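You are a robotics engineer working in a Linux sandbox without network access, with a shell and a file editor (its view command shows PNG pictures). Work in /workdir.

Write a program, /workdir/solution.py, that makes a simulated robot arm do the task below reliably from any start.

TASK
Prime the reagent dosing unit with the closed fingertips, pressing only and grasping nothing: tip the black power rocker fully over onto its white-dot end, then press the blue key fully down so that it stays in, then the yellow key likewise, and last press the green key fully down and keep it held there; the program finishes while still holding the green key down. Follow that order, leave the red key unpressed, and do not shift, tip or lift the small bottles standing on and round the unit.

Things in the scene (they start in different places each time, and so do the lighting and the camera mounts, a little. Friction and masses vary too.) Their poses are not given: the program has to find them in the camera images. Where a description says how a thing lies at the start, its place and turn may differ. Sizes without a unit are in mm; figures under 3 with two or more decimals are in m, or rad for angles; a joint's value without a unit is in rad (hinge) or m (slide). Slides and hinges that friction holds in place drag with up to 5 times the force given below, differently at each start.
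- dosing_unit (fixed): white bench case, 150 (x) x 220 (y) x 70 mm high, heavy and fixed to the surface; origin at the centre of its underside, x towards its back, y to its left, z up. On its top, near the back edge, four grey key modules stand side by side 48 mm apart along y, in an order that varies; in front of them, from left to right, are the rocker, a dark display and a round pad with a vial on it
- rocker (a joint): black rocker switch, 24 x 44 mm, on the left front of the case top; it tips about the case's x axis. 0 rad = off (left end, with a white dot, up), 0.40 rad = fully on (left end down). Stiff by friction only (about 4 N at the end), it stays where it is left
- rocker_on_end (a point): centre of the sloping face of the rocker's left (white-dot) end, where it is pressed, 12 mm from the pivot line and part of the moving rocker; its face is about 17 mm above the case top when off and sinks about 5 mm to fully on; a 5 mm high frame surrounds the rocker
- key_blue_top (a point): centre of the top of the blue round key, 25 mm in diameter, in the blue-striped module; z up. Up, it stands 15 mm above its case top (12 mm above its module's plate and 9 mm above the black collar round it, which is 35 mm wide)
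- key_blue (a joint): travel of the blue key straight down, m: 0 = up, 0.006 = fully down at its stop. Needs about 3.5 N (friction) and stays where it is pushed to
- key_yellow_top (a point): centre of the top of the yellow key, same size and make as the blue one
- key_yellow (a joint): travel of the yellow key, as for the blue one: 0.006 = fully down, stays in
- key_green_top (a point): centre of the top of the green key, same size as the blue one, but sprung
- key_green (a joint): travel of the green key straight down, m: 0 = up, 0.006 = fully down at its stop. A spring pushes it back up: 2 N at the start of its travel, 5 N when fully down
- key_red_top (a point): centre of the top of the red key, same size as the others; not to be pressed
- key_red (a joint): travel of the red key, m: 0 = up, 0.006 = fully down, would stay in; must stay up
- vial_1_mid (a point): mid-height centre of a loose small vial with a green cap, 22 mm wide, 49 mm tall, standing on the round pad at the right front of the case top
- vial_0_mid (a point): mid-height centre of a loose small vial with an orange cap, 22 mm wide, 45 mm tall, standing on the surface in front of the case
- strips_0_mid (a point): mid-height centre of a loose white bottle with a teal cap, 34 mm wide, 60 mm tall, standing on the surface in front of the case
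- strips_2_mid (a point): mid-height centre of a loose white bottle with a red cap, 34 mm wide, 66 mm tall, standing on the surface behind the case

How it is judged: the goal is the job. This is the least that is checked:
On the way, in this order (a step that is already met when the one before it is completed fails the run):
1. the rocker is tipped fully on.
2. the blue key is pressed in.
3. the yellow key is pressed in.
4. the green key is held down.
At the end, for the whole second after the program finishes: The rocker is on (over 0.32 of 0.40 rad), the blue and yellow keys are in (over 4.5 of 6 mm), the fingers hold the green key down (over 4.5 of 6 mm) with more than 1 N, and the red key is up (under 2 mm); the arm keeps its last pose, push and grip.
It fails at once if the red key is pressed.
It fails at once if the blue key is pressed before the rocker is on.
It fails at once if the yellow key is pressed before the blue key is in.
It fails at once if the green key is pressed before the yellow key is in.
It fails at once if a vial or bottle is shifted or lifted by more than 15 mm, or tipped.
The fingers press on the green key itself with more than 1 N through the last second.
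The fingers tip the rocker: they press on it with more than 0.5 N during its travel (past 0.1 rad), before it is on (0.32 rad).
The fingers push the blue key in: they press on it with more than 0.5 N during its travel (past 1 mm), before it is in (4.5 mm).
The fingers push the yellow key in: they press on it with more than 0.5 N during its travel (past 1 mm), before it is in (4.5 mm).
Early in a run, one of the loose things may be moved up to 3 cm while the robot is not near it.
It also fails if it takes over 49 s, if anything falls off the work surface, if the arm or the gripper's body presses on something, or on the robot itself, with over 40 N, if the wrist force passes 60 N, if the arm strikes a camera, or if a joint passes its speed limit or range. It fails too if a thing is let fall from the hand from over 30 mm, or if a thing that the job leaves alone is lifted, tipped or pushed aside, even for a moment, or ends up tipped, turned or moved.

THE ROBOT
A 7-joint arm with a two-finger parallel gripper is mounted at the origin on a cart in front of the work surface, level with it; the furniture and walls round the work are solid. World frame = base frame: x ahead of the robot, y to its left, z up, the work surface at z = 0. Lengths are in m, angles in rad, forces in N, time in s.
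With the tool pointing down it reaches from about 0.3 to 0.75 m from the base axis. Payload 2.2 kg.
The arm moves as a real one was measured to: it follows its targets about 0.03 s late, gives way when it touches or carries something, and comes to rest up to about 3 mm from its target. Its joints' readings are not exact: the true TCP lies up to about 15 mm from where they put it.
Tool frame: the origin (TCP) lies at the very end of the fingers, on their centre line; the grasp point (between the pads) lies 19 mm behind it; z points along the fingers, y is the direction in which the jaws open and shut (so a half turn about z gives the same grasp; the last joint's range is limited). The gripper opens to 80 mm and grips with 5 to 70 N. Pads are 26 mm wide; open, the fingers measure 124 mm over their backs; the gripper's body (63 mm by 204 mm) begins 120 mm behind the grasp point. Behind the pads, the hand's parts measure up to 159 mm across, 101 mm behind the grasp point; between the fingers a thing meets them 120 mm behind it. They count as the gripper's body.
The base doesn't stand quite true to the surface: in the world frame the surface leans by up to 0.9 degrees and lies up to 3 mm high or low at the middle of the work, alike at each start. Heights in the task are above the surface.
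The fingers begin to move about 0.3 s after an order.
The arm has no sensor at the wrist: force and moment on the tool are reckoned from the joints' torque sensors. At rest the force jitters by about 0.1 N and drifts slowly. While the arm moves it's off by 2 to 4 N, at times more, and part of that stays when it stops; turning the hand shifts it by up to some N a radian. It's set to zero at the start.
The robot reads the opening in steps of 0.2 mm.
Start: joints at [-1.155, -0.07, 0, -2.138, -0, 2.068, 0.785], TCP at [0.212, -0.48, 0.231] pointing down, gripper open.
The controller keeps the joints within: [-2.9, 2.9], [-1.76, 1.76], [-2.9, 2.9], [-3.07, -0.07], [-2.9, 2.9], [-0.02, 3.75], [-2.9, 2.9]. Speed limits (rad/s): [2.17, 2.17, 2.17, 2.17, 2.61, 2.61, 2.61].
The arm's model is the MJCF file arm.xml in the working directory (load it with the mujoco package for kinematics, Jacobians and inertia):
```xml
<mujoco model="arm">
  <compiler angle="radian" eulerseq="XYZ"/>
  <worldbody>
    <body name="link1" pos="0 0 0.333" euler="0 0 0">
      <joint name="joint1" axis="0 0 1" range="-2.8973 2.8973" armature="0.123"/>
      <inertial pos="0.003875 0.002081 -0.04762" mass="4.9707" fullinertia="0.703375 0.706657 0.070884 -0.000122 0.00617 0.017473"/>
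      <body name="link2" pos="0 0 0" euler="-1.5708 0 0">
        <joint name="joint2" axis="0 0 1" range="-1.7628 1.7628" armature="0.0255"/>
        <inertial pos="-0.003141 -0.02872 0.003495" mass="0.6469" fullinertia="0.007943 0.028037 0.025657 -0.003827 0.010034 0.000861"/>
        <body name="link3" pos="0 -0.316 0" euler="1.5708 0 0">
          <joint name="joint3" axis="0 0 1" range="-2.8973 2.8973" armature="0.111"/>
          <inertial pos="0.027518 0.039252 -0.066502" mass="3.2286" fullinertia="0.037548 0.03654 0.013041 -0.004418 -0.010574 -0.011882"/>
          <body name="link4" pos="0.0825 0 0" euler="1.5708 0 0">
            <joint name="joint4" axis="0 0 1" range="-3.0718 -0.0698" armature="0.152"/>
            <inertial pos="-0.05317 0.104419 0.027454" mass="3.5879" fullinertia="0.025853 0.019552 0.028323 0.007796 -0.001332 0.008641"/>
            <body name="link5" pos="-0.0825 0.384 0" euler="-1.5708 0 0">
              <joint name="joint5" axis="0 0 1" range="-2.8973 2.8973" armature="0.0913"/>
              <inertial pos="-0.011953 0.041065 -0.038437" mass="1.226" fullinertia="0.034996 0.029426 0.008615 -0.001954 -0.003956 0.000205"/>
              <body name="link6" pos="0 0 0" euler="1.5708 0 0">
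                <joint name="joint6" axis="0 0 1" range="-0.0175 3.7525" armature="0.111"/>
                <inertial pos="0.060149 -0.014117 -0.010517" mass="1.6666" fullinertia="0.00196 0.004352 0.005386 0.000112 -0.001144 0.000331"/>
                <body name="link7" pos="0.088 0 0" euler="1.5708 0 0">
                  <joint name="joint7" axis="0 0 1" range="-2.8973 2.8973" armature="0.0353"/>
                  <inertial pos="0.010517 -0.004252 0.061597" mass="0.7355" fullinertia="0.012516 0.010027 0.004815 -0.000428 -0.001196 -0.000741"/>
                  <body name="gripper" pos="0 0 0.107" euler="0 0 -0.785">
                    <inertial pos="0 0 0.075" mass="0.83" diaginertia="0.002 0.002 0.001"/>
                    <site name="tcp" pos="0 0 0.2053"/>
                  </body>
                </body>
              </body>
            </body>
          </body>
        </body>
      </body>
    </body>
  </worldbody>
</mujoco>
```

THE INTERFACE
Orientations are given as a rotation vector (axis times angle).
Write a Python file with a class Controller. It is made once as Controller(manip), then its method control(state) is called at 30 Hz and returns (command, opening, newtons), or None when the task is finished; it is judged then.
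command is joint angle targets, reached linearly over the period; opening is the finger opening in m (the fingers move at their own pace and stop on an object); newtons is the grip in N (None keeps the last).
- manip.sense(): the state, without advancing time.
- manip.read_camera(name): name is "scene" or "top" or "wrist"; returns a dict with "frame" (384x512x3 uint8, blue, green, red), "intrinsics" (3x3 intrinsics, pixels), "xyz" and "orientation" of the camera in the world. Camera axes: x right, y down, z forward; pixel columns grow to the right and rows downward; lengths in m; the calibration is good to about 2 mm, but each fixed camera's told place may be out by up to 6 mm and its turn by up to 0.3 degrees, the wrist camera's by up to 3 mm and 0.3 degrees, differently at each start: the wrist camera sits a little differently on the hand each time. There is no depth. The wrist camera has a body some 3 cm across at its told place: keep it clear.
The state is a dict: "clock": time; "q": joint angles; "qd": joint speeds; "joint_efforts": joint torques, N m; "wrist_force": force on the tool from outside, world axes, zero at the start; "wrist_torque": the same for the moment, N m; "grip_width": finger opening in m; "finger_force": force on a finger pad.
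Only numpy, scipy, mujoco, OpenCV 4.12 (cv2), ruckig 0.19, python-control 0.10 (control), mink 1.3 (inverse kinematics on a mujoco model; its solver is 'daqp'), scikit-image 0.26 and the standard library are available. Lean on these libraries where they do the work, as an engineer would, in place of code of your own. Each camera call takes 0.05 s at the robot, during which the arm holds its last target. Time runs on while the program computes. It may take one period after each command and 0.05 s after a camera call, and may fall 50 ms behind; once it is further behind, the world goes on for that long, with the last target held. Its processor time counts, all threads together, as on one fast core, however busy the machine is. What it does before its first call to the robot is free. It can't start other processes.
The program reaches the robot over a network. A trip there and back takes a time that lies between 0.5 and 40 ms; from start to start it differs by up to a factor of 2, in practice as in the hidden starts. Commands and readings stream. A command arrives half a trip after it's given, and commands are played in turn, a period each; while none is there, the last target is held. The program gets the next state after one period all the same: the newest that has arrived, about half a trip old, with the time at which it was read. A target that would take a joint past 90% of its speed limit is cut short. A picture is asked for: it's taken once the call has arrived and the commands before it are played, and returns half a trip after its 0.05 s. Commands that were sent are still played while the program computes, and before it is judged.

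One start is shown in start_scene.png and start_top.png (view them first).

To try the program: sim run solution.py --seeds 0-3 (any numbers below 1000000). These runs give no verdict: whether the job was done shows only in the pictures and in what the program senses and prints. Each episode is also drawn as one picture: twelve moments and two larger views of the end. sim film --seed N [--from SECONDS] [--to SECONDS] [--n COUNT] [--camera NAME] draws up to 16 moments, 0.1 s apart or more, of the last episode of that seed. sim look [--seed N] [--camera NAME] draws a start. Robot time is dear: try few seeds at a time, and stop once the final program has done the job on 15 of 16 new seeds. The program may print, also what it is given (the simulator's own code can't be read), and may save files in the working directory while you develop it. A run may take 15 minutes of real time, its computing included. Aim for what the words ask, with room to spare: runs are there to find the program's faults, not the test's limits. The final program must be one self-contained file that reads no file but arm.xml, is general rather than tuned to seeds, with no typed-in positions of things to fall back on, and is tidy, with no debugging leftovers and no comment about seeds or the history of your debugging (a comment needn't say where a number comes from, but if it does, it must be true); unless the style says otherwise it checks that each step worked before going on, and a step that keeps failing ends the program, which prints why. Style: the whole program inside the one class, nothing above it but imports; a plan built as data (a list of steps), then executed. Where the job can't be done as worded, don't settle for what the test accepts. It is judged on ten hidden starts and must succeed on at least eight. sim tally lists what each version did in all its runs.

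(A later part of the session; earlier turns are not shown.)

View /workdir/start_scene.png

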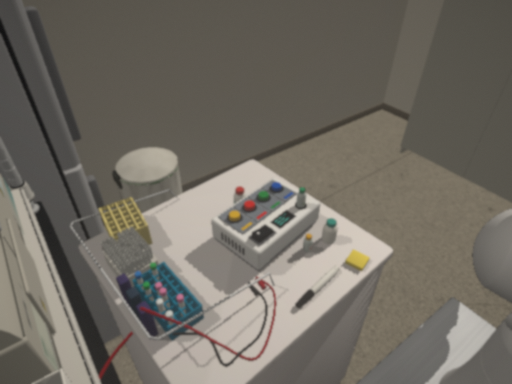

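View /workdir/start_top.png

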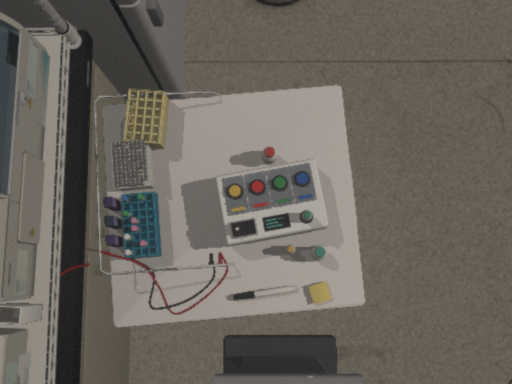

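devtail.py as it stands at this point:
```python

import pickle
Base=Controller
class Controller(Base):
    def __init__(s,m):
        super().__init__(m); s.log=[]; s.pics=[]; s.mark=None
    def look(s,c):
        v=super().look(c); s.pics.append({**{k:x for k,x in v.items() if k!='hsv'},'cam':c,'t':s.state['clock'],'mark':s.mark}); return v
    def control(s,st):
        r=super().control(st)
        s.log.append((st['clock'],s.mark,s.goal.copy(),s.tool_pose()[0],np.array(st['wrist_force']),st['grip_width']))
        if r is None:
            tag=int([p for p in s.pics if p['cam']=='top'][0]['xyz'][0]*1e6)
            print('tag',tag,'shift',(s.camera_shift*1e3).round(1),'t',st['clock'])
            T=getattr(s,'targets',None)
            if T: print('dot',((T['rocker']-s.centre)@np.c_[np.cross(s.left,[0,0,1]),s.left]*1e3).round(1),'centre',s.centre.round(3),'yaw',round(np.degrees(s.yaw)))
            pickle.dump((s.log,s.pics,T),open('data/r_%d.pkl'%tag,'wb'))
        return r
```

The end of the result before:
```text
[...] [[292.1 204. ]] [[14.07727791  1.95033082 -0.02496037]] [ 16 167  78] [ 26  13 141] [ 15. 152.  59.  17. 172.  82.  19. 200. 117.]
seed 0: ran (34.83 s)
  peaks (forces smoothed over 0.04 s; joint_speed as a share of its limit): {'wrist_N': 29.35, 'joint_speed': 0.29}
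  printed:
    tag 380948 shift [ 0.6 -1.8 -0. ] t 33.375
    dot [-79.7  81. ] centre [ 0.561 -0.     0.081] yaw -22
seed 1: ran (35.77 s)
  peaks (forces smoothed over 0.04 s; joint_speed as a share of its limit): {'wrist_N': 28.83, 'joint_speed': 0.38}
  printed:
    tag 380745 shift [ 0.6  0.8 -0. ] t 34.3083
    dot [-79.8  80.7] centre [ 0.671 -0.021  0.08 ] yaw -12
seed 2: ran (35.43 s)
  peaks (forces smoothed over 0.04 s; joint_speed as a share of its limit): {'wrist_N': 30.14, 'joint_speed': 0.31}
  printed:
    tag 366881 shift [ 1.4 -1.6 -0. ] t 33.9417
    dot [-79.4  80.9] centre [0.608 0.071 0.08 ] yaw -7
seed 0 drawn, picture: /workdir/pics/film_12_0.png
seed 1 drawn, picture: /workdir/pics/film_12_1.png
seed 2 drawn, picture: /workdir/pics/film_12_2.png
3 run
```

```bash
cd /workdir; cat > pl.py <<'E'
import pickle,glob,sys,numpy as np,cv2,matplotlib; matplotlib.use('Agg'); import matplotlib.pyplot as plt
fs=sorted(glob.glob('data/r_*'))
fig,A=plt.subplots(3,4,figsize=(20,14)); rows=[]
for f in fs:
    log,P,T=pickle.load(open(f,'rb'))
    for j,n in enumerate(['rocker','blue','yellow','green']):
        L=[l for l in log if l[1]==n]
        if not L: continue
        g=np.array([l[2][:3] for l in L])-T[n];p=np.array([l[3] for l in L])-T[n];F=np.array([l[4] for l in L]);F-=F[0]
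        A[0,j].plot(p[:,2]*1e3,F[:,2],'.-',ms=3,lw=.7);A[0,j].set_title(n);A[0,j].grid(True);A[0,j].set_xlim(-12,8)
        A[1,j].plot(g[:,2]*1e3,(p-g)[:,2]*1e3);A[1,j].grid(True)
        c=A[2,j].plot(p[:,0]*1e3)[0].get_color();A[2,j].plot(p[:,1]*1e3,'--',c=c);A[2,j].plot(F[:,0],':',c=c);A[2,j].plot(F[:,1],'-.',c=c);A[2,j].grid(True)
    rows.append(np.hstack([cv2.resize(p['frame'][150:270,220:360],None,fx=3,fy=3,interpolation=cv2.INTER_CUBIC) for p in P if p['mark'] and p['cam']=='wrist']or[np.zeros((360,1680,3),'uint8')]))
plt.tight_layout();plt.savefig('m.png',dpi=80)
cv2.imwrite('m2.png',np.vstack(rows))
E
python pl.py
```

View /workdir/m.png

View /workdir/m2.png

View /workdir/pics/film_12_0.png

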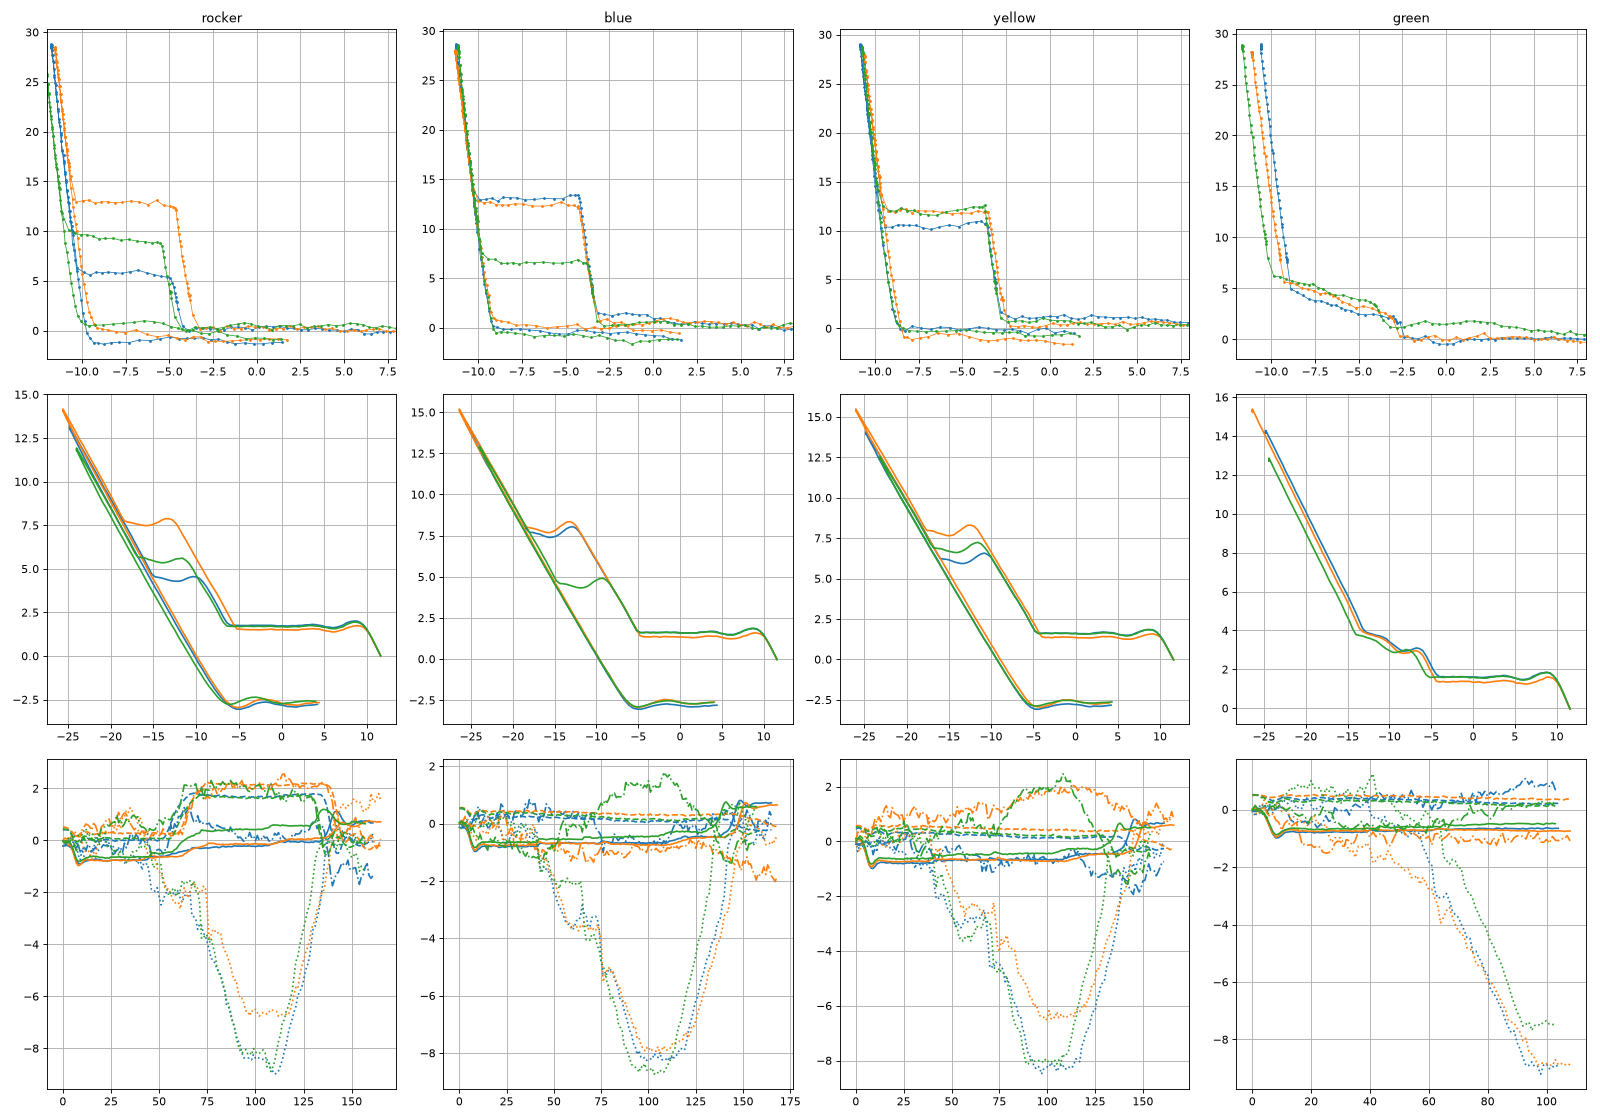

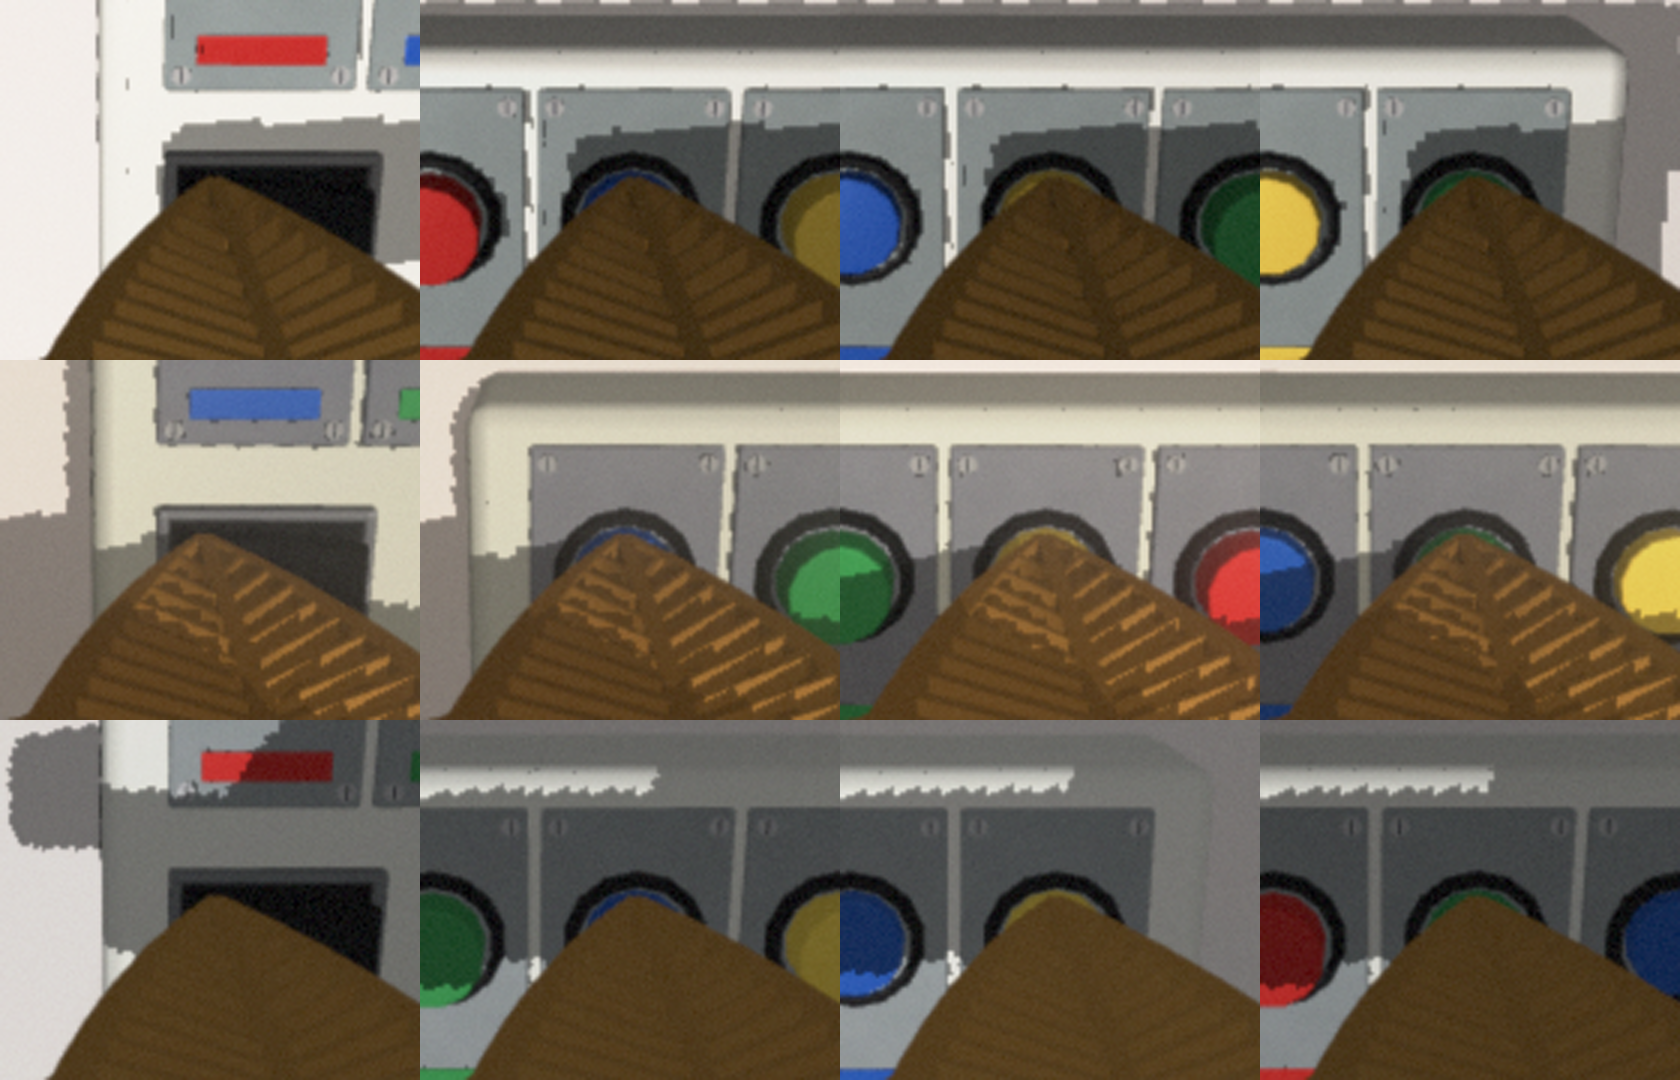

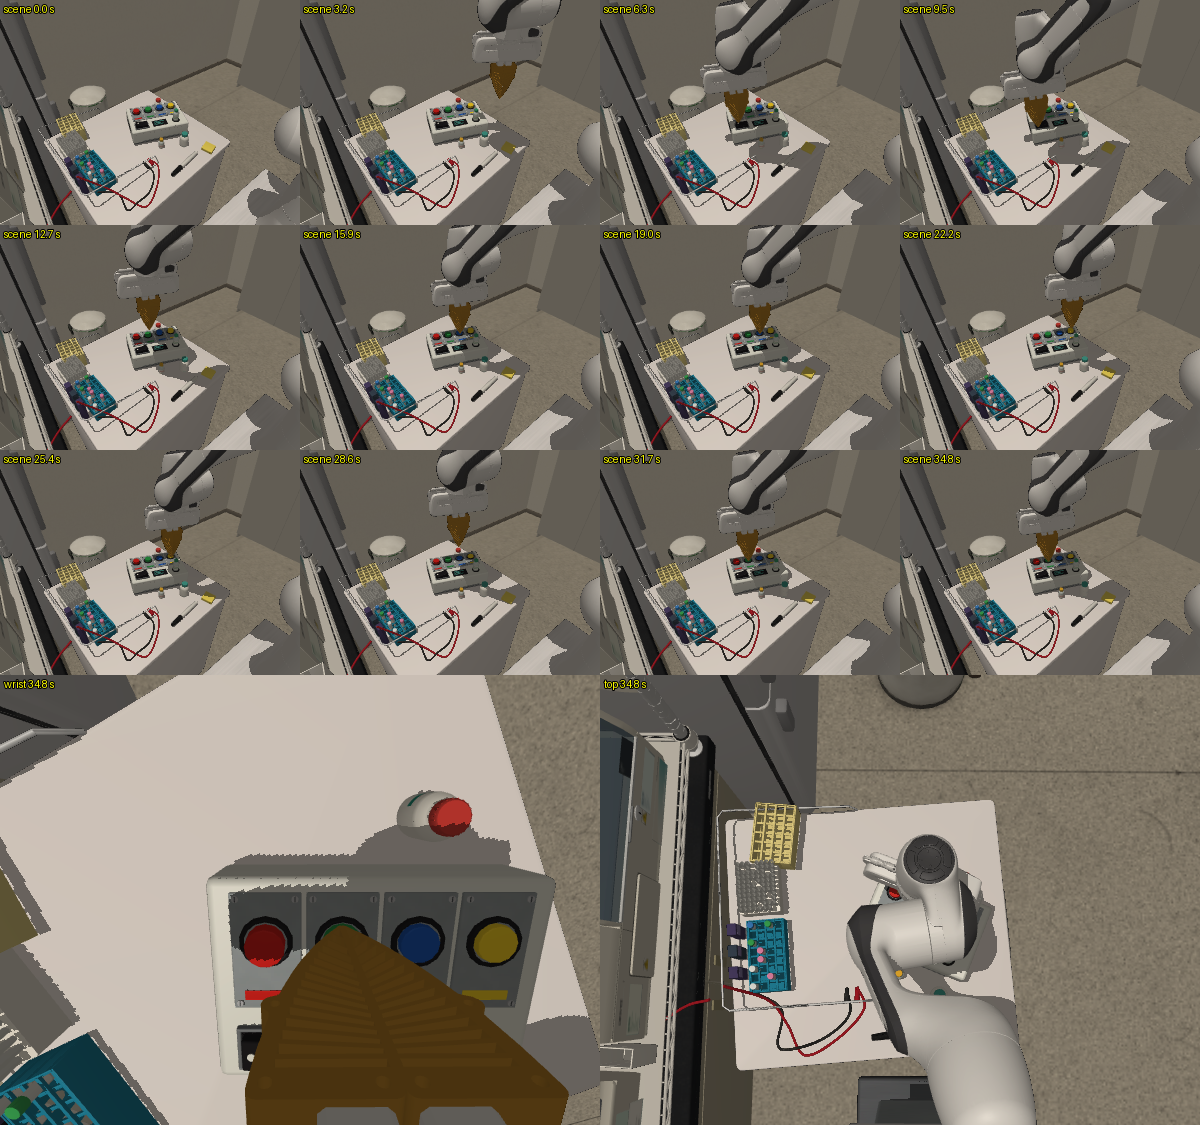

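```bash
cd /workdir; cat > solution.py <<'E'
import itertools

import cv2
import mink
import mujoco
import numpy as np
import ruckig
from scipy.spatial.transform import Rotation


class Controller:
    """Primes the dosing unit with the closed fingertips.

    The top camera finds the row of keys. The wrist camera then measures the keys and the
    rocker's dot in the arm's own frame, which cancels most of the joint readings' error.
    Each press goes straight down to a set force and is checked by the travel it made.

    Steps are generators that yield one joint target per control period.
    A goal is (x, y, z, yaw) of the TCP with the tool pointing down. Units: m, rad, N, s.
    """

    class StepFailed(Exception):
        """A step did not do its work; the message says why."""

    DT = 1 / 30
    ATTEMPTS = 3
    UP = np.array([0.0, 0.0, 1.0])

    # The dosing unit; heights are above the work surface.
    KEY_HUES = {"red": 0, "yellow": 26, "green": 66, "blue": 110}
    KEY_PITCH = 0.048
    KEY_TOP = 0.085
    KEY_MIDDLE = 0.0805  # halfway up the part of a key that shows above its collar
    DOT_HEIGHT = 0.088

    # The hand.
    GRIP_FORCE = 40.0
    TIP_CORNER = np.array([0.011, 0.0, 0.0])  # end of the fingertip's edge nearest the camera, tool frame
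    TIP_STIFFNESS = 12500.0  # N/m against a solid stop, as the joint readings show it

    # Viewpoints of the survey, tried in turn: TCP (back, left, up) from the middle of the key row.
    VIEWPOINTS = ((-0.09, 0.01, 0.08), (-0.12, 0.05, 0.09), (-0.10, -0.02, 0.11))

    # Pressing; heights are above the target.
    CLEARANCE = 0.06  # clears the vial on the case
    HOVER = 0.010
    DEEPEST = -0.022
    PRESS_SPEED = 0.012
    RELEASE_SPEED = 0.02
    TOUCH_RISE = 1.4  # a touch raises the force by this much within a millimetre
    LEAST_TRAVEL = 0.0048  # keys and dot travel about 6 mm

    def __init__(self, manip):
        self.manip = manip
        self.model = mujoco.MjModel.from_xml_path("arm.xml")
        self.data = mujoco.MjData(self.model)
        self.configuration = mink.Configuration(self.model)
        self.tool_task = mink.FrameTask("tcp", "site", position_cost=1.0, orientation_cost=0.5)
        self.posture_task = mink.PostureTask(self.model, cost=1e-3)

        self.state = None
        self.goal = None
        self.camera_shift = np.zeros(3)  # correction to the wrist camera's told place, tool frame
        self.centre = None  # middle of the key row
        self.axes = None  # columns: the unit's back, left and up
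        self.targets = {}
        self.first_touch = {}
        self.viewpoints = itertools.cycle(self.VIEWPOINTS)

        # The forces exceed the stiffest friction (20 N) and the green key's spring (5 N).
        plan = [
            ("close the fingers", self.close_fingers, {}),
            ("sight the fingertip", self.sight_fingertip, {}),
            ("find the unit", self.find_unit, {}),
            ("survey the unit", self.survey_unit, {}),
            ("tip the rocker on", self.press_in, {"name": "rocker", "force": 25.0}),
            ("press the blue key in", self.press_in, {"name": "blue", "force": 25.0}),
            ("press the yellow key in", self.press_in, {"name": "yellow", "force": 25.0}),
            ("hold the green key down", self.hold_down, {"name": "green", "force": 13.0}),
        ]
        self.execution = self.execute(plan)

    def control(self, state):
        self.state = state
        joints = next(self.execution, None)
        return None if joints is None else (joints, 0.0, self.GRIP_FORCE)

    def execute(self, plan):
        """Runs the steps in order and stops at one that keeps failing."""
        self.configuration.update(self.state["q"])
        self.posture_task.set_target(self.state["q"])
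        position, rotation = self.tool_pose()
        self.goal = np.append(position, self.yaw_of(rotation))
        for title, step, arguments in plan:
            for attempt in range(1, self.ATTEMPTS + 1):
                try:
                    yield from step(**arguments)
                    break
                except self.StepFailed as failure:
                    print(f"Attempt {attempt} to {title} failed: {failure}.")
            else:
                print(f"Stopped: could not {title}.")
                return
        print("The unit is primed and the green key is being held.")

    # Steps

    def close_fingers(self):
        for _ in range(round(2.0 / self.DT)):
            yield self.command(self.goal)
            if self.state["grip_width"] < 0.0015:
                return
        raise self.StepFailed("the fingers are still apart")

    def sight_fingertip(self):
        """Corrects the wrist camera's place from where it sees the closed fingertip."""
        yield from self.wait(0.1)
        view = self.look("wrist")
        orange = cv2.inRange(view["hsv"], (8, 110, 25), (26, 255, 255))
        count, labels, stats, _ = cv2.connectedComponentsWithStats(orange)
        if count < 2:
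            raise self.StepFailed("the fingers are not in the picture")
        rows, columns = np.nonzero(labels == 1 + stats[1:, cv2.CC_STAT_AREA].argmax())
        apex = (columns[rows <= rows.min() + 1].mean(), rows.min())
        position, rotation = self.tool_pose()
        corner = position + rotation @ self.TIP_CORNER
        shift = rotation.T @ (corner - self.on_plane(view, [apex], corner[2])[0])
        if np.linalg.norm(shift) > 0.008:
            raise self.StepFailed("the fingertip is not where it should be in the picture")
        self.camera_shift = shift

    def find_unit(self):
        yield from self.wait(0.1)
        self.centre, self.axes, _, _ = self.find_keys(self.look("top"))

    def survey_unit(self):
        """Measures the keys and the rocker's dot from close above."""
        yield from self.move(self.centre + self.axes @ next(self.viewpoints))
        yield from self.wait(0.3)
        view = self.look("wrist")
        centre, axes, pitch, slots = self.find_keys(view)
        # The keys' true spacing gives their distance from the camera.
        centre = view["xyz"] + (centre - view["xyz"]) * self.KEY_PITCH / pitch
        dot = self.find_dot(view, centre, axes)
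        self.centre, self.axes = centre, axes
        self.targets["rocker"] = dot
        for colour, slot in slots.items():
            self.targets[colour] = centre + axes @ (0.0, slot * self.KEY_PITCH, self.KEY_TOP - self.KEY_MIDDLE)

    def press_in(self, name, force):
        """Presses to the stop, lets go, and checks that the thing stayed down."""
        yield from self.press(name, force)
        trace = [self.feel()]
        while trace[-1][0] < self.first_touch[name]:
            yield self.command(self.goal + (0.0, 0.0, self.RELEASE_SPEED * self.DT, 0.0))
            trace.append(self.feel())
        released = self.touch_height(trace[::-1])
        yield from self.rise(name)
        self.check_travel(name, released)

    def hold_down(self, name, force):
        """Presses to the stop and checks that the key is held there."""
        unloaded = yield from self.press(name, force)
        yield from self.wait(0.3)
        height, reading = self.feel()
        held = reading - unloaded
        if held < 0.7 * force:
            raise self.StepFailed(f"the push fell to {held:.1f} N")
        self.check_travel(name, height + held / self.TIP_STIFFNESS)

    # Pressing

    def press(self, name, force):
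        """Comes down on a target until it pushes back with the force; returns the unloaded reading."""
        target = self.targets[name]
        yield from self.rise(name)
        yield from self.move(target + self.CLEARANCE * self.UP)
        yield from self.move(target + self.HOVER * self.UP)
        yield from self.wait(0.2)
        trace = [self.feel()]
        unloaded = trace[0][1]
        while trace[-1][1] - unloaded < force:
            if trace[-1][0] < target[2] + self.DEEPEST:
                raise self.StepFailed("the fingers met no stop")
            yield self.command(self.goal - (0.0, 0.0, self.PRESS_SPEED * self.DT, 0.0))
            trace.append(self.feel())
        yield from self.wait(0.2)
        # A later attempt may find the thing already down, so the highest touch counts.
        self.first_touch[name] = max(self.touch_height(trace), self.first_touch.get(name, -np.inf))
        return unloaded

    def rise(self, name):
        """Lifts straight up if the fingers are too low to move sideways."""
        height = self.targets[name][2] + self.CLEARANCE
        if self.goal[2] < height - 0.01:
            yield from self.move((*self.goal[:2], height))

    def feel(self):
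        """Height of the TCP and upward force on it."""
        return self.tool_pose()[0][2], self.state["wrist_force"][2]

    def touch_height(self, trace):
        """Height at which the force first steps up along a downward trace; slow drift is ignored."""
        heights, forces = np.array(trace).T
        depths = np.maximum.accumulate(-heights)
        before = np.interp(depths - 0.001, depths, forces)
        touching = np.flatnonzero(forces - before > self.TOUCH_RISE)
        if not touching.size:
            raise self.StepFailed("no touch was felt")
        return heights[touching[0]]

    def check_travel(self, name, height):
        travel = self.first_touch[name] - height
        if travel < self.LEAST_TRAVEL:
            raise self.StepFailed(f"it is only {1000 * travel:.1f} mm down")
        print(f"{name}: {1000 * travel:.1f} mm down")

    # Motion

    @staticmethod
    def yaw_of(rotation):
        return np.arctan2(rotation[1, 0], rotation[0, 0])

    def tool_pose(self):
        self.data.qpos[:] = self.state["q"]
        mujoco.mj_kinematics(self.model, self.data)
        site = self.data.site("tcp")
        return site.xpos.copy(), site.xmat.reshape(3, 3).copy()

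    def command(self, goal):
        """Joint targets for a goal near the last one."""
        self.goal = np.array(goal)
        rotation = mink.SO3.from_z_radians(self.goal[3]) @ mink.SO3.from_x_radians(np.pi)
        self.tool_task.set_target(mink.SE3.from_rotation_and_translation(rotation, self.goal[:3]))
        for _ in range(2):
            velocity = mink.solve_ik(self.configuration, [self.tool_task, self.posture_task],
                                     self.DT, "daqp", damping=1e-8)
            self.configuration.integrate_inplace(velocity, self.DT)
        return self.configuration.q

    def move(self, position):
        """Moves in a straight line, turning the fingertip's edge parallel to the rocker's pivot."""
        request = ruckig.InputParameter(4)
        request.current_position = list(self.goal)
        request.target_position = [*position, self.yaw_of(self.axes)]
        request.max_velocity = [0.3, 0.3, 0.15, 0.9]
        request.max_acceleration = [0.7, 0.7, 0.6, 2.0]
        request.max_jerk = [4.0, 4.0, 4.0, 10.0]
        request.synchronization = ruckig.Synchronization.Phase
        trajectory = ruckig.Trajectory(4)
        ruckig.Ruckig(4).calculate(request, trajectory)
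        for time in np.arange(self.DT, trajectory.duration + self.DT, self.DT):
            yield self.command(trajectory.at_time(min(time, trajectory.duration))[0])

    def wait(self, seconds):
        for _ in range(round(seconds / self.DT)):
            yield self.command(self.goal)

    # Vision

    def look(self, camera):
        view = dict(self.manip.read_camera(camera))
        view["hsv"] = cv2.cvtColor(view["frame"], cv2.COLOR_BGR2HSV)
        rotation = Rotation.from_rotvec(view["orientation"]).as_matrix()
        view["pixel_to_ray"] = rotation @ np.linalg.inv(view["intrinsics"])
        if camera == "wrist":
            view["xyz"] = view["xyz"] + self.tool_pose()[1] @ self.camera_shift
        return view

    @staticmethod
    def on_plane(view, pixels, height):
        """Points at which the pixels' rays meet a level plane."""
        rays = np.c_[pixels, np.ones(len(pixels))] @ view["pixel_to_ray"].T
        return view["xyz"] + rays * (height - view["xyz"][2]) / rays[:, 2:]

    def find_discs(self, view, mask, height, smallest, largest):
        """Centres of the mask's round patches whose diameters, at that height, are within bounds."""
        centres = []
        for outline in cv2.findContours(mask.astype(np.uint8), cv2.RETR_LIST, cv2.CHAIN_APPROX_NONE)[0]:
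            if not 8 <= len(outline) <= 200:
                continue
            millimetres = (1000 * self.on_plane(view, outline[:, 0], height)[:, :2]).astype(np.float32)
            (x, y), (short, long), _ = cv2.fitEllipse(millimetres)
            sized = smallest < short / 1000 and long / 1000 < largest
            if sized and long < 1.4 * short and cv2.contourArea(millimetres) > 0.85 * np.pi / 4 * short * long:
                centres.append(np.array([x / 1000, y / 1000, height]))
        return centres

    def find_keys(self, view):
        """Finds an evenly spaced row of one disc of each colour.

        Returns its centre, the unit's axes, the apparent pitch, and each colour's place
        in pitches to the left of the centre. The unit's front is taken to face the robot.
        """
        hue, saturation, value = cv2.split(view["hsv"])
        candidates = []
        for colour, key_hue in self.KEY_HUES.items():
            tinted = (np.abs((hue.astype(np.int16) - key_hue + 90) % 180 - 90) < 14) & (value > 30)
            discs = []
            for least in (90, 60, 120):
                for disc in self.find_discs(view, tinted & (saturation > least), self.KEY_MIDDLE, 0.018, 0.034):
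                    if all(np.linalg.norm(disc - other) > 0.01 for other in discs):
                        discs.append(disc)
            if not discs:
                raise self.StepFailed(f"no {colour} key is in sight")
            candidates.append(discs)

        best, least_error = None, 0.003
        for keys in map(np.array, itertools.product(*candidates)):
            centre = keys.mean(axis=0)
            slots = keys[:, 1].argsort().argsort() - 1.5
            stride = slots @ (keys - centre) / (slots @ slots)
            pitch = np.linalg.norm(stride)
            error = np.abs(centre + np.outer(slots, stride) - keys).max()
            if error < least_error and abs(pitch / self.KEY_PITCH - 1) < 0.1:
                left = stride / pitch
                axes = np.column_stack([np.cross(left, self.UP), left, self.UP])
                best, least_error = (centre, axes, pitch, dict(zip(self.KEY_HUES, slots))), error
        if best is None:
            raise self.StepFailed("no row of four keys is in sight")
        return best

    def find_dot(self, view, centre, axes):
        """Finds the rocker's white dot, a small bright disc at the left front of the case top."""
        grey = cv2.cvtColor(view["frame"], cv2.COLOR_BGR2GRAY)
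        spots = cv2.morphologyEx(grey, cv2.MORPH_TOPHAT, np.ones((13, 13), np.uint8))
        height = centre[2] + self.DOT_HEIGHT - self.KEY_MIDDLE
        for contrast in (60, 35, 90):
            for dot in self.find_discs(view, spots > contrast, height, 0.004, 0.009):
                back, left, _ = (dot - centre) @ axes
                if -0.095 < back < -0.065 and 0.065 < left < 0.095:
                    return dot
        raise self.StepFailed("the rocker's white dot is not in sight")
E
cat > an3.py <<'E'
import pickle,glob,numpy as np
from solution import Controller
s=Controller(None)
for f in sorted(glob.glob('data/r_*')):
    log,P,T=pickle.load(open(f,'rb'));o=[]
    for n in ['rocker','blue','yellow','green']:
        tr=np.array([(l[3][2],l[4][2]) for l in log if l[1]==n]);k=tr[:,0].argmin()
        def noise(t,h):
            d=np.maximum.accumulate(-t[:,0]);r=t[:,1]-np.interp(d-.001,d,t[:,1]);return r[t[:,0]>h+.0005].max(),r[(t[:,0]<=h)&(t[:,0]>h-.0015)].max()
        a=s.touch_height(tr[:k]);o.append('%s touch %.1f noise %.2f step %.1f'%(n[0],(a-T[n][2])*1e3,*noise(tr[:k],a)))
        if n!='green':
            b=s.touch_height(tr[k:][::-1]);o.append('trav %.1f n %.2f |'%((a-b)*1e3,noise(tr[k:][::-1],b)[0]))
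    print(*o)
E
python an3.py
```

```text
r touch -4.5 noise 0.49 step 5.2 trav 5.3 n 0.47 | b touch -3.5 noise 0.56 step 11.3 trav 5.9 n 0.37 | y touch -3.1 noise 0.47 step 9.3 trav 5.9 n 0.37 | g touch -2.7 noise 0.79 step 2.1
r touch -3.8 noise 0.32 step 10.7 trav 5.8 n 0.61 | b touch -3.4 noise 0.46 step 10.2 trav 6.0 n 0.50 | y touch -2.6 noise 0.27 step 10.4 trav 6.0 n 0.51 | g touch -3.0 noise 0.44 step 2.3
r touch -4.9 noise 0.43 step 8.0 trav 5.5 n 0.56 | b touch -3.4 noise 0.51 step 6.4 trav 5.9 n 0.49 | y touch -3.0 noise 0.45 step 11.6 trav 5.9 n 0.39 | g touch -3.9 noise 0.69 step 2.2
```

```bash
cd /workdir; sed -i 's/LEAST_TRAVEL = 0.0048  # keys and dot travel about 6 mm/LEAST_TRAVEL = 0.0045  # the keys and the dot travel 5 to 6 mm/' solution.py
python - <<'E'
s=open('devtail.py').read()
s=s.replace("    def control(s,st):","""    def press(s,name,force):
        s.mark=None; s.pend=name
        r=yield from super().press(name,force)
        s.look('wrist'); return r
    def feel(s):
        s.mark=s.pend; return super().feel()
    def rise(s,n):
        s.mark=None; yield from super().rise(n)
    def control(s,st):""").replace("np.c_[np.cross(s.left,[0,0,1]),s.left]","s.axes").replace("s.yaw)","s.yaw_of(s.axes))")
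open('devtail.py','w').write(s)
E
mkdir -p old; mv data/r_* old; cat solution.py devtail.py > dev.py; sim run dev.py --seeds 4-7; python pl.py
```

View /workdir/m.png

View /workdir/m2.png

```text
seed 4: ran (31.07 s)
  peaks (forces smoothed over 0.04 s; joint_speed as a share of its limit): {'wrist_N': 27.56, 'joint_speed': 0.35}
  printed:
    rocker: 5.6 mm down
    blue: 5.9 mm down
    yellow: 5.9 mm down
    green: 5.7 mm down
    The unit is primed and the green key is being held.
    tag 382951 shift [-2.3 -0.8  0. ] t 29.7417
    dot [-79.6  80.6   7.5] centre [0.635 0.08  0.077] yaw -18
seed 5: ran (31.2 s)
  peaks (forces smoothed over 0.04 s; joint_speed as a share of its limit): {'wrist_N': 28.63, 'joint_speed': 0.27}
  printed:
    rocker: 5.8 mm down
    blue: 6.0 mm down
    yellow: 5.9 mm down
    green: 5.8 mm down
    The unit is primed and the green key is being held.
    tag 357229 shift [-3.1 -2.   0. ] t 29.8667
    dot [-79.5  80.4   7.5] centre [ 0.631 -0.019  0.079] yaw -3
seed 6: ran (32.46 s)
  peaks (forces smoothed over 0.04 s; joint_speed as a share of its limit): {'wrist_N': 26.61, 'joint_speed': 0.36}
  printed:
    rocker: 5.5 mm down
    blue: 5.9 mm down
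    yellow: 5.9 mm down
    green: 5.9 mm down
    The unit is primed and the green key is being held.
    tag 365005 shift [-0.1 -2.2  0. ] t 31.1333
    dot [-79.6  80.7   7.5] centre [0.678 0.08  0.081] yaw -17
seed 7: ran (32.27 s)
  peaks (forces smoothed over 0.04 s; joint_speed as a share of its limit): {'wrist_N': 28.54, 'joint_speed': 0.36}
  printed:
    rocker: 5.4 mm down
    blue: 6.0 mm down
    yellow: 6.0 mm down
    green: 5.9 mm down
    The unit is primed and the green key is being held.
    tag 382081 shift [-0.1 -0.5  0. ] t 30.95
    dot [-79.5  80.5   7.5] centre [0.638 0.094 0.08 ] yaw -24
seed 4 drawn, picture: /workdir/pics/film_16_4.png
seed 5 drawn, picture: /workdir/pics/film_16_5.png
seed 6 drawn, picture: /workdir/pics/film_16_6.png
seed 7 drawn, picture: /workdir/pics/film_16_7.png
4 run
```

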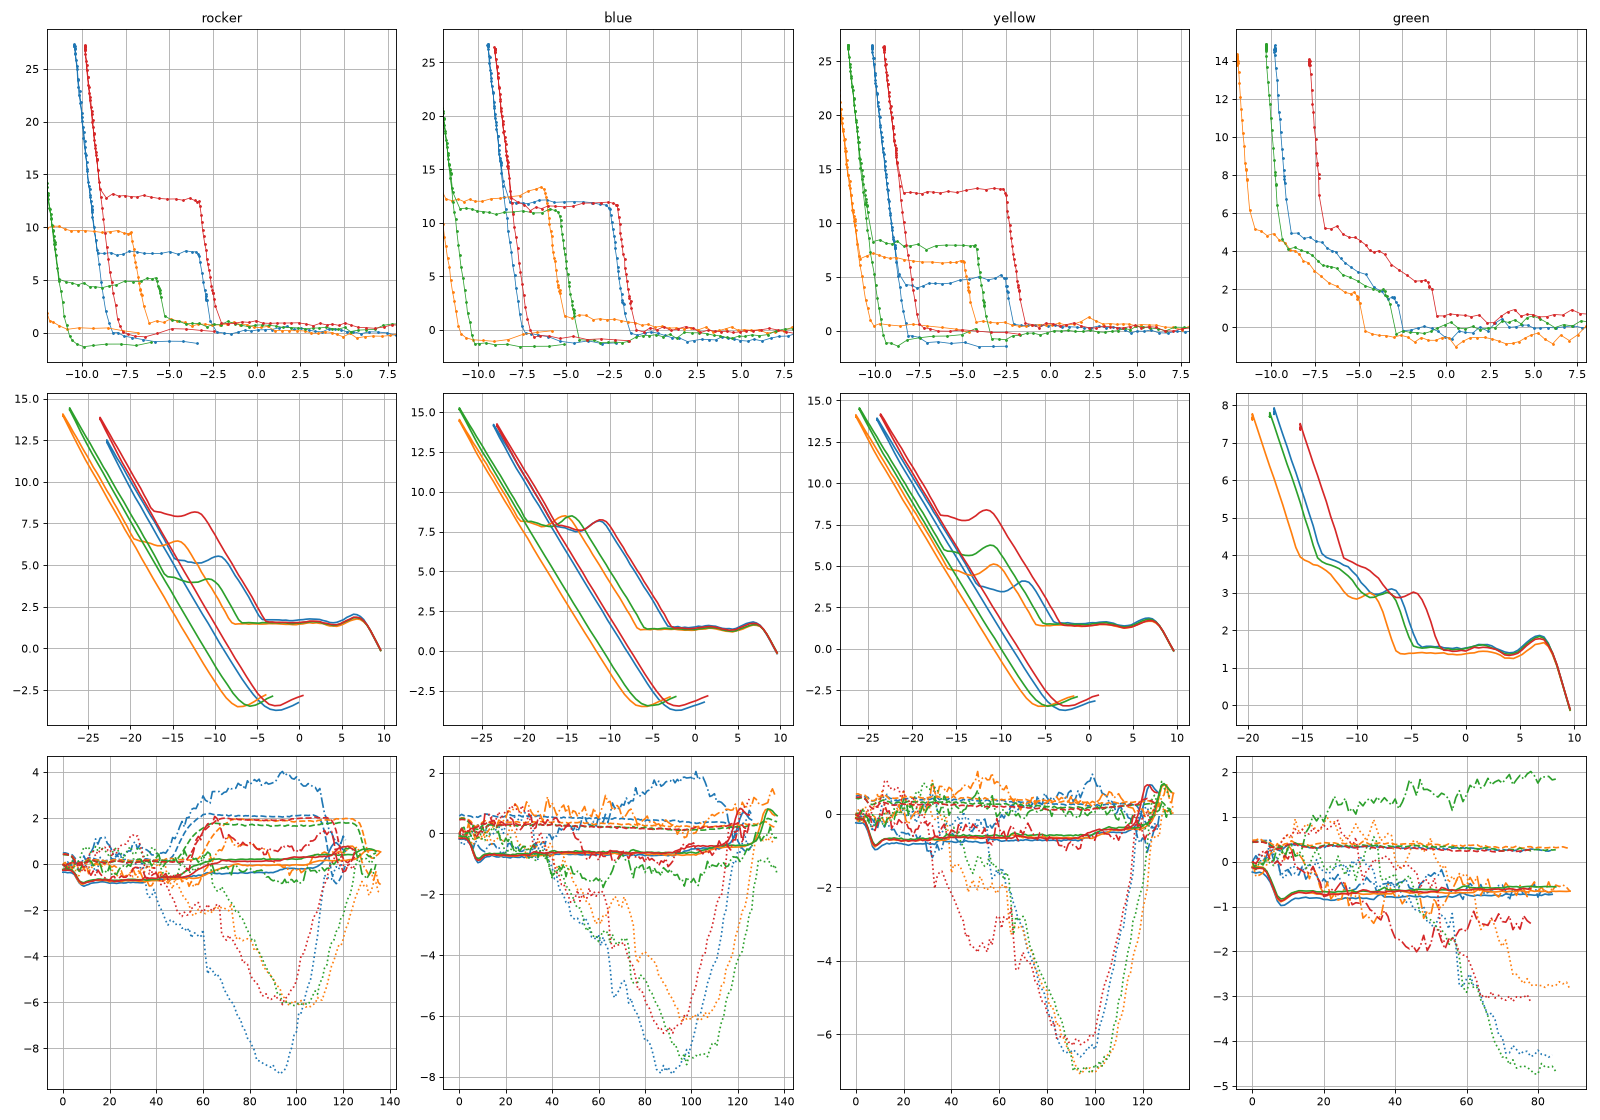

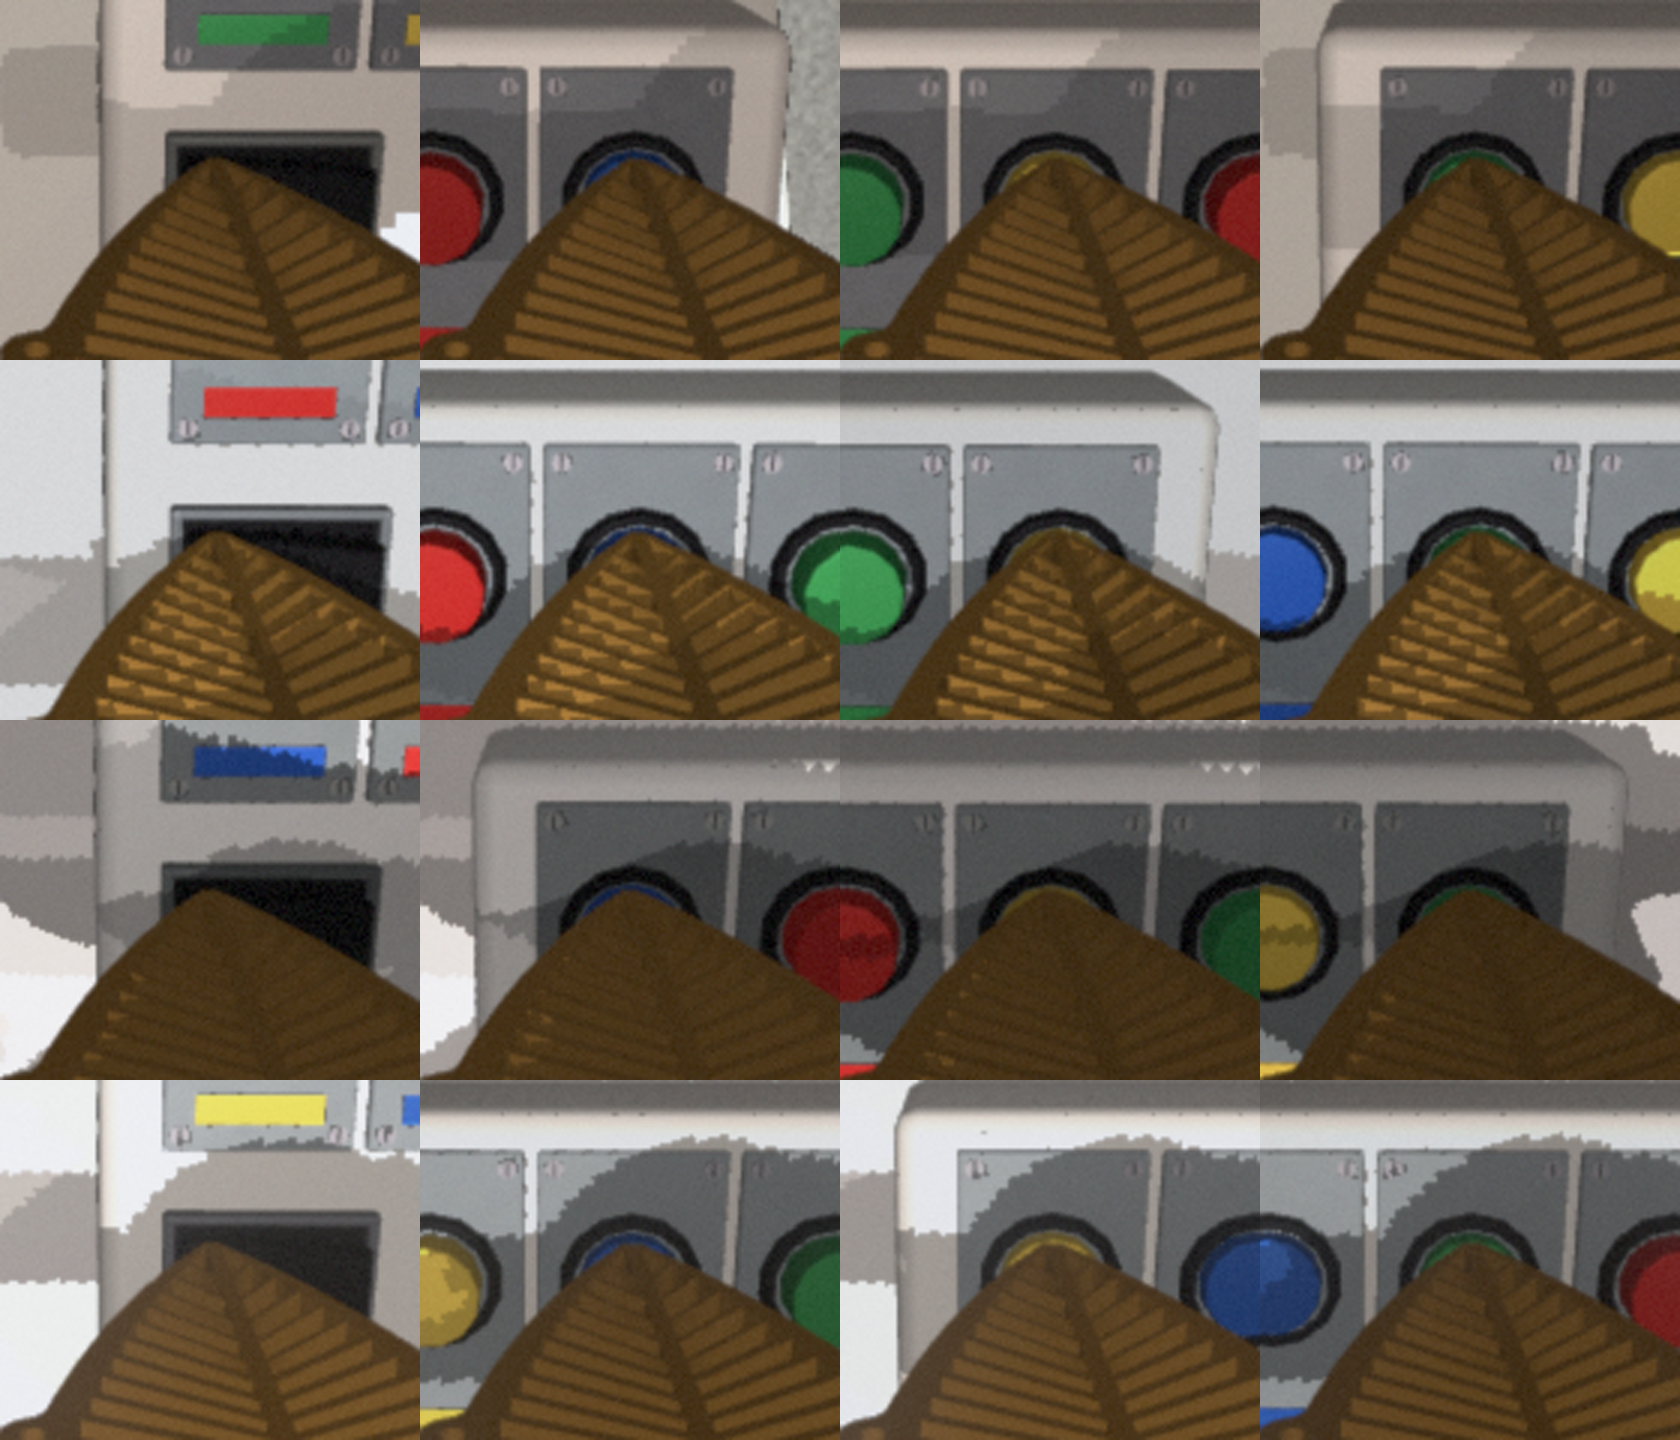

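```bash
cd /workdir; cat solution.py - > dev2.py <<'E'

Base=Controller
class Controller(Base):
    def execute(s,plan):
        def show():
            yield from s.survey_unit(); print(s.centre.round(4),s.targets['rocker'].round(4))
        def further():
            s.targets['r2']=s.targets['rocker']+s.axes@(0,.005,0)
            yield from s.press('r2',30.)
            h,f=s.feel()
            print('touch further out vs first touch',1e3*(s.first_touch['r2']-s.first_touch['rocker']),'loaded depth past touch',1e3*(s.first_touch['r2']-h),f)
            yield from s.rise('r2')
        yield from super().execute(plan[:3]+[('v',show,{})]*3+[plan[4],plan[4],('f',further,{}),plan[5],plan[6]])
E
sim run dev2.py --seeds 8
cat > an4.py <<'E'
import pickle,glob,numpy as np,cv2,time
from solution import Controller
from scipy.spatial.transform import Rotation
s=Controller(None);rng=np.random.default_rng(0);V=[]
for f in glob.glob('data/r_*')+glob.glob('old/r_*'):
    P=pickle.load(open(f,'rb'))[1];V+=[('top',P[1]),('w',P[2])]
V+=[('top',pickle.load(open(f,'rb'))['top']) for f in glob.glob('data/p0_*')]
bad={'top':0,'w':0};N={'top':0,'w':0};E=[];T=[]
for k,p in V:
    for i in range(30):
        g=1 if i==0 else rng.uniform(.55,1.35)*rng.uniform(.88,1.12,3);o=0 if i==0 else rng.uniform(0,30)
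        fr=np.clip(p['frame']*g+o,0,255).astype('uint8')
        v=dict(p,frame=fr,hsv=cv2.cvtColor(fr,cv2.COLOR_BGR2HSV),pixel_to_ray=Rotation.from_rotvec(p['orientation']).as_matrix()@np.linalg.inv(p['intrinsics']));N[k]+=1
        try:
            t=time.time();c,a,pi,sl=s.find_keys(v)
            if k=='w': c=v['xyz']+(c-v['xyz'])*.048/pi;c=np.r_[c,s.find_dot(v,c,a)]
            T.append(time.time()-t)
            if i==0:c0=c
            E.append(abs(c-c0).max())
        except s.StepFailed as e: bad[k]+=1;print(k,np.round(g,2),round(o),e)
print(bad,N,np.percentile(E,[50,95,100])*1e3,max(T))
E
python an4.py
```

```text
seed 8: ran (38.33 s)
  peaks (forces smoothed over 0.04 s; joint_speed as a share of its limit): {'wrist_N': 34.28, 'joint_speed': 0.36}
  printed:
    [0.5531 0.074  0.0811] [0.4504 0.1214 0.0886]
    [0.5532 0.0738 0.0803] [0.4496 0.1212 0.0878]
    [0.5533 0.0737 0.0812] [0.4503 0.121  0.0887]
    rocker: 5.4 mm down
    rocker: 5.0 mm down
    touch further out vs first touch -5.594450672540025 loaded depth past touch 1.763130799223217 32.37676499389073
    blue: 5.9 mm down
    yellow: 6.0 mm down
    The unit is primed and the green key is being held.
seed 8 drawn, picture: /workdir/pics/film_17_8.png
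1 run
top [1.06 1.31 1.07] 22 no yellow key is in sight
top [1.11 1.29 1.05] 10 no yellow key is in sight
top [1.2  1.26 1.03] 22 no yellow key is in sight
top [1.44 1.14 1.4 ] 29 no green key is in sight
top [0.97 1.08 0.87] 22 no yellow key is in sight
top [0.92 1.1  0.92] 23 no yellow key is in sight
top [1.01 1.08 0.91] 12 no yellow key is in sight
top [1.  1.1 0.9] 21 no yellow key is in sight
top [0.54 0.64 0.54] 26 no yellow key is in sight
top [1.02 1.04 0.89] 19 no yellow key is in sight
top [1.31 1.46 1.17] 2 no yellow key is in sight
top [1.38 1.39 1.16] 9 no yellow key is in sight
top [0.51 0.6  0.5 ] 1 no yellow key is in sight
top [0.72 0.87 0.73] 24 no yellow key is in sight
{'top': 14, 'w': 0} {'top': 390, 'w': 210} [0.14367599 0.36975065 3.88619604] 0.21544981002807617
```

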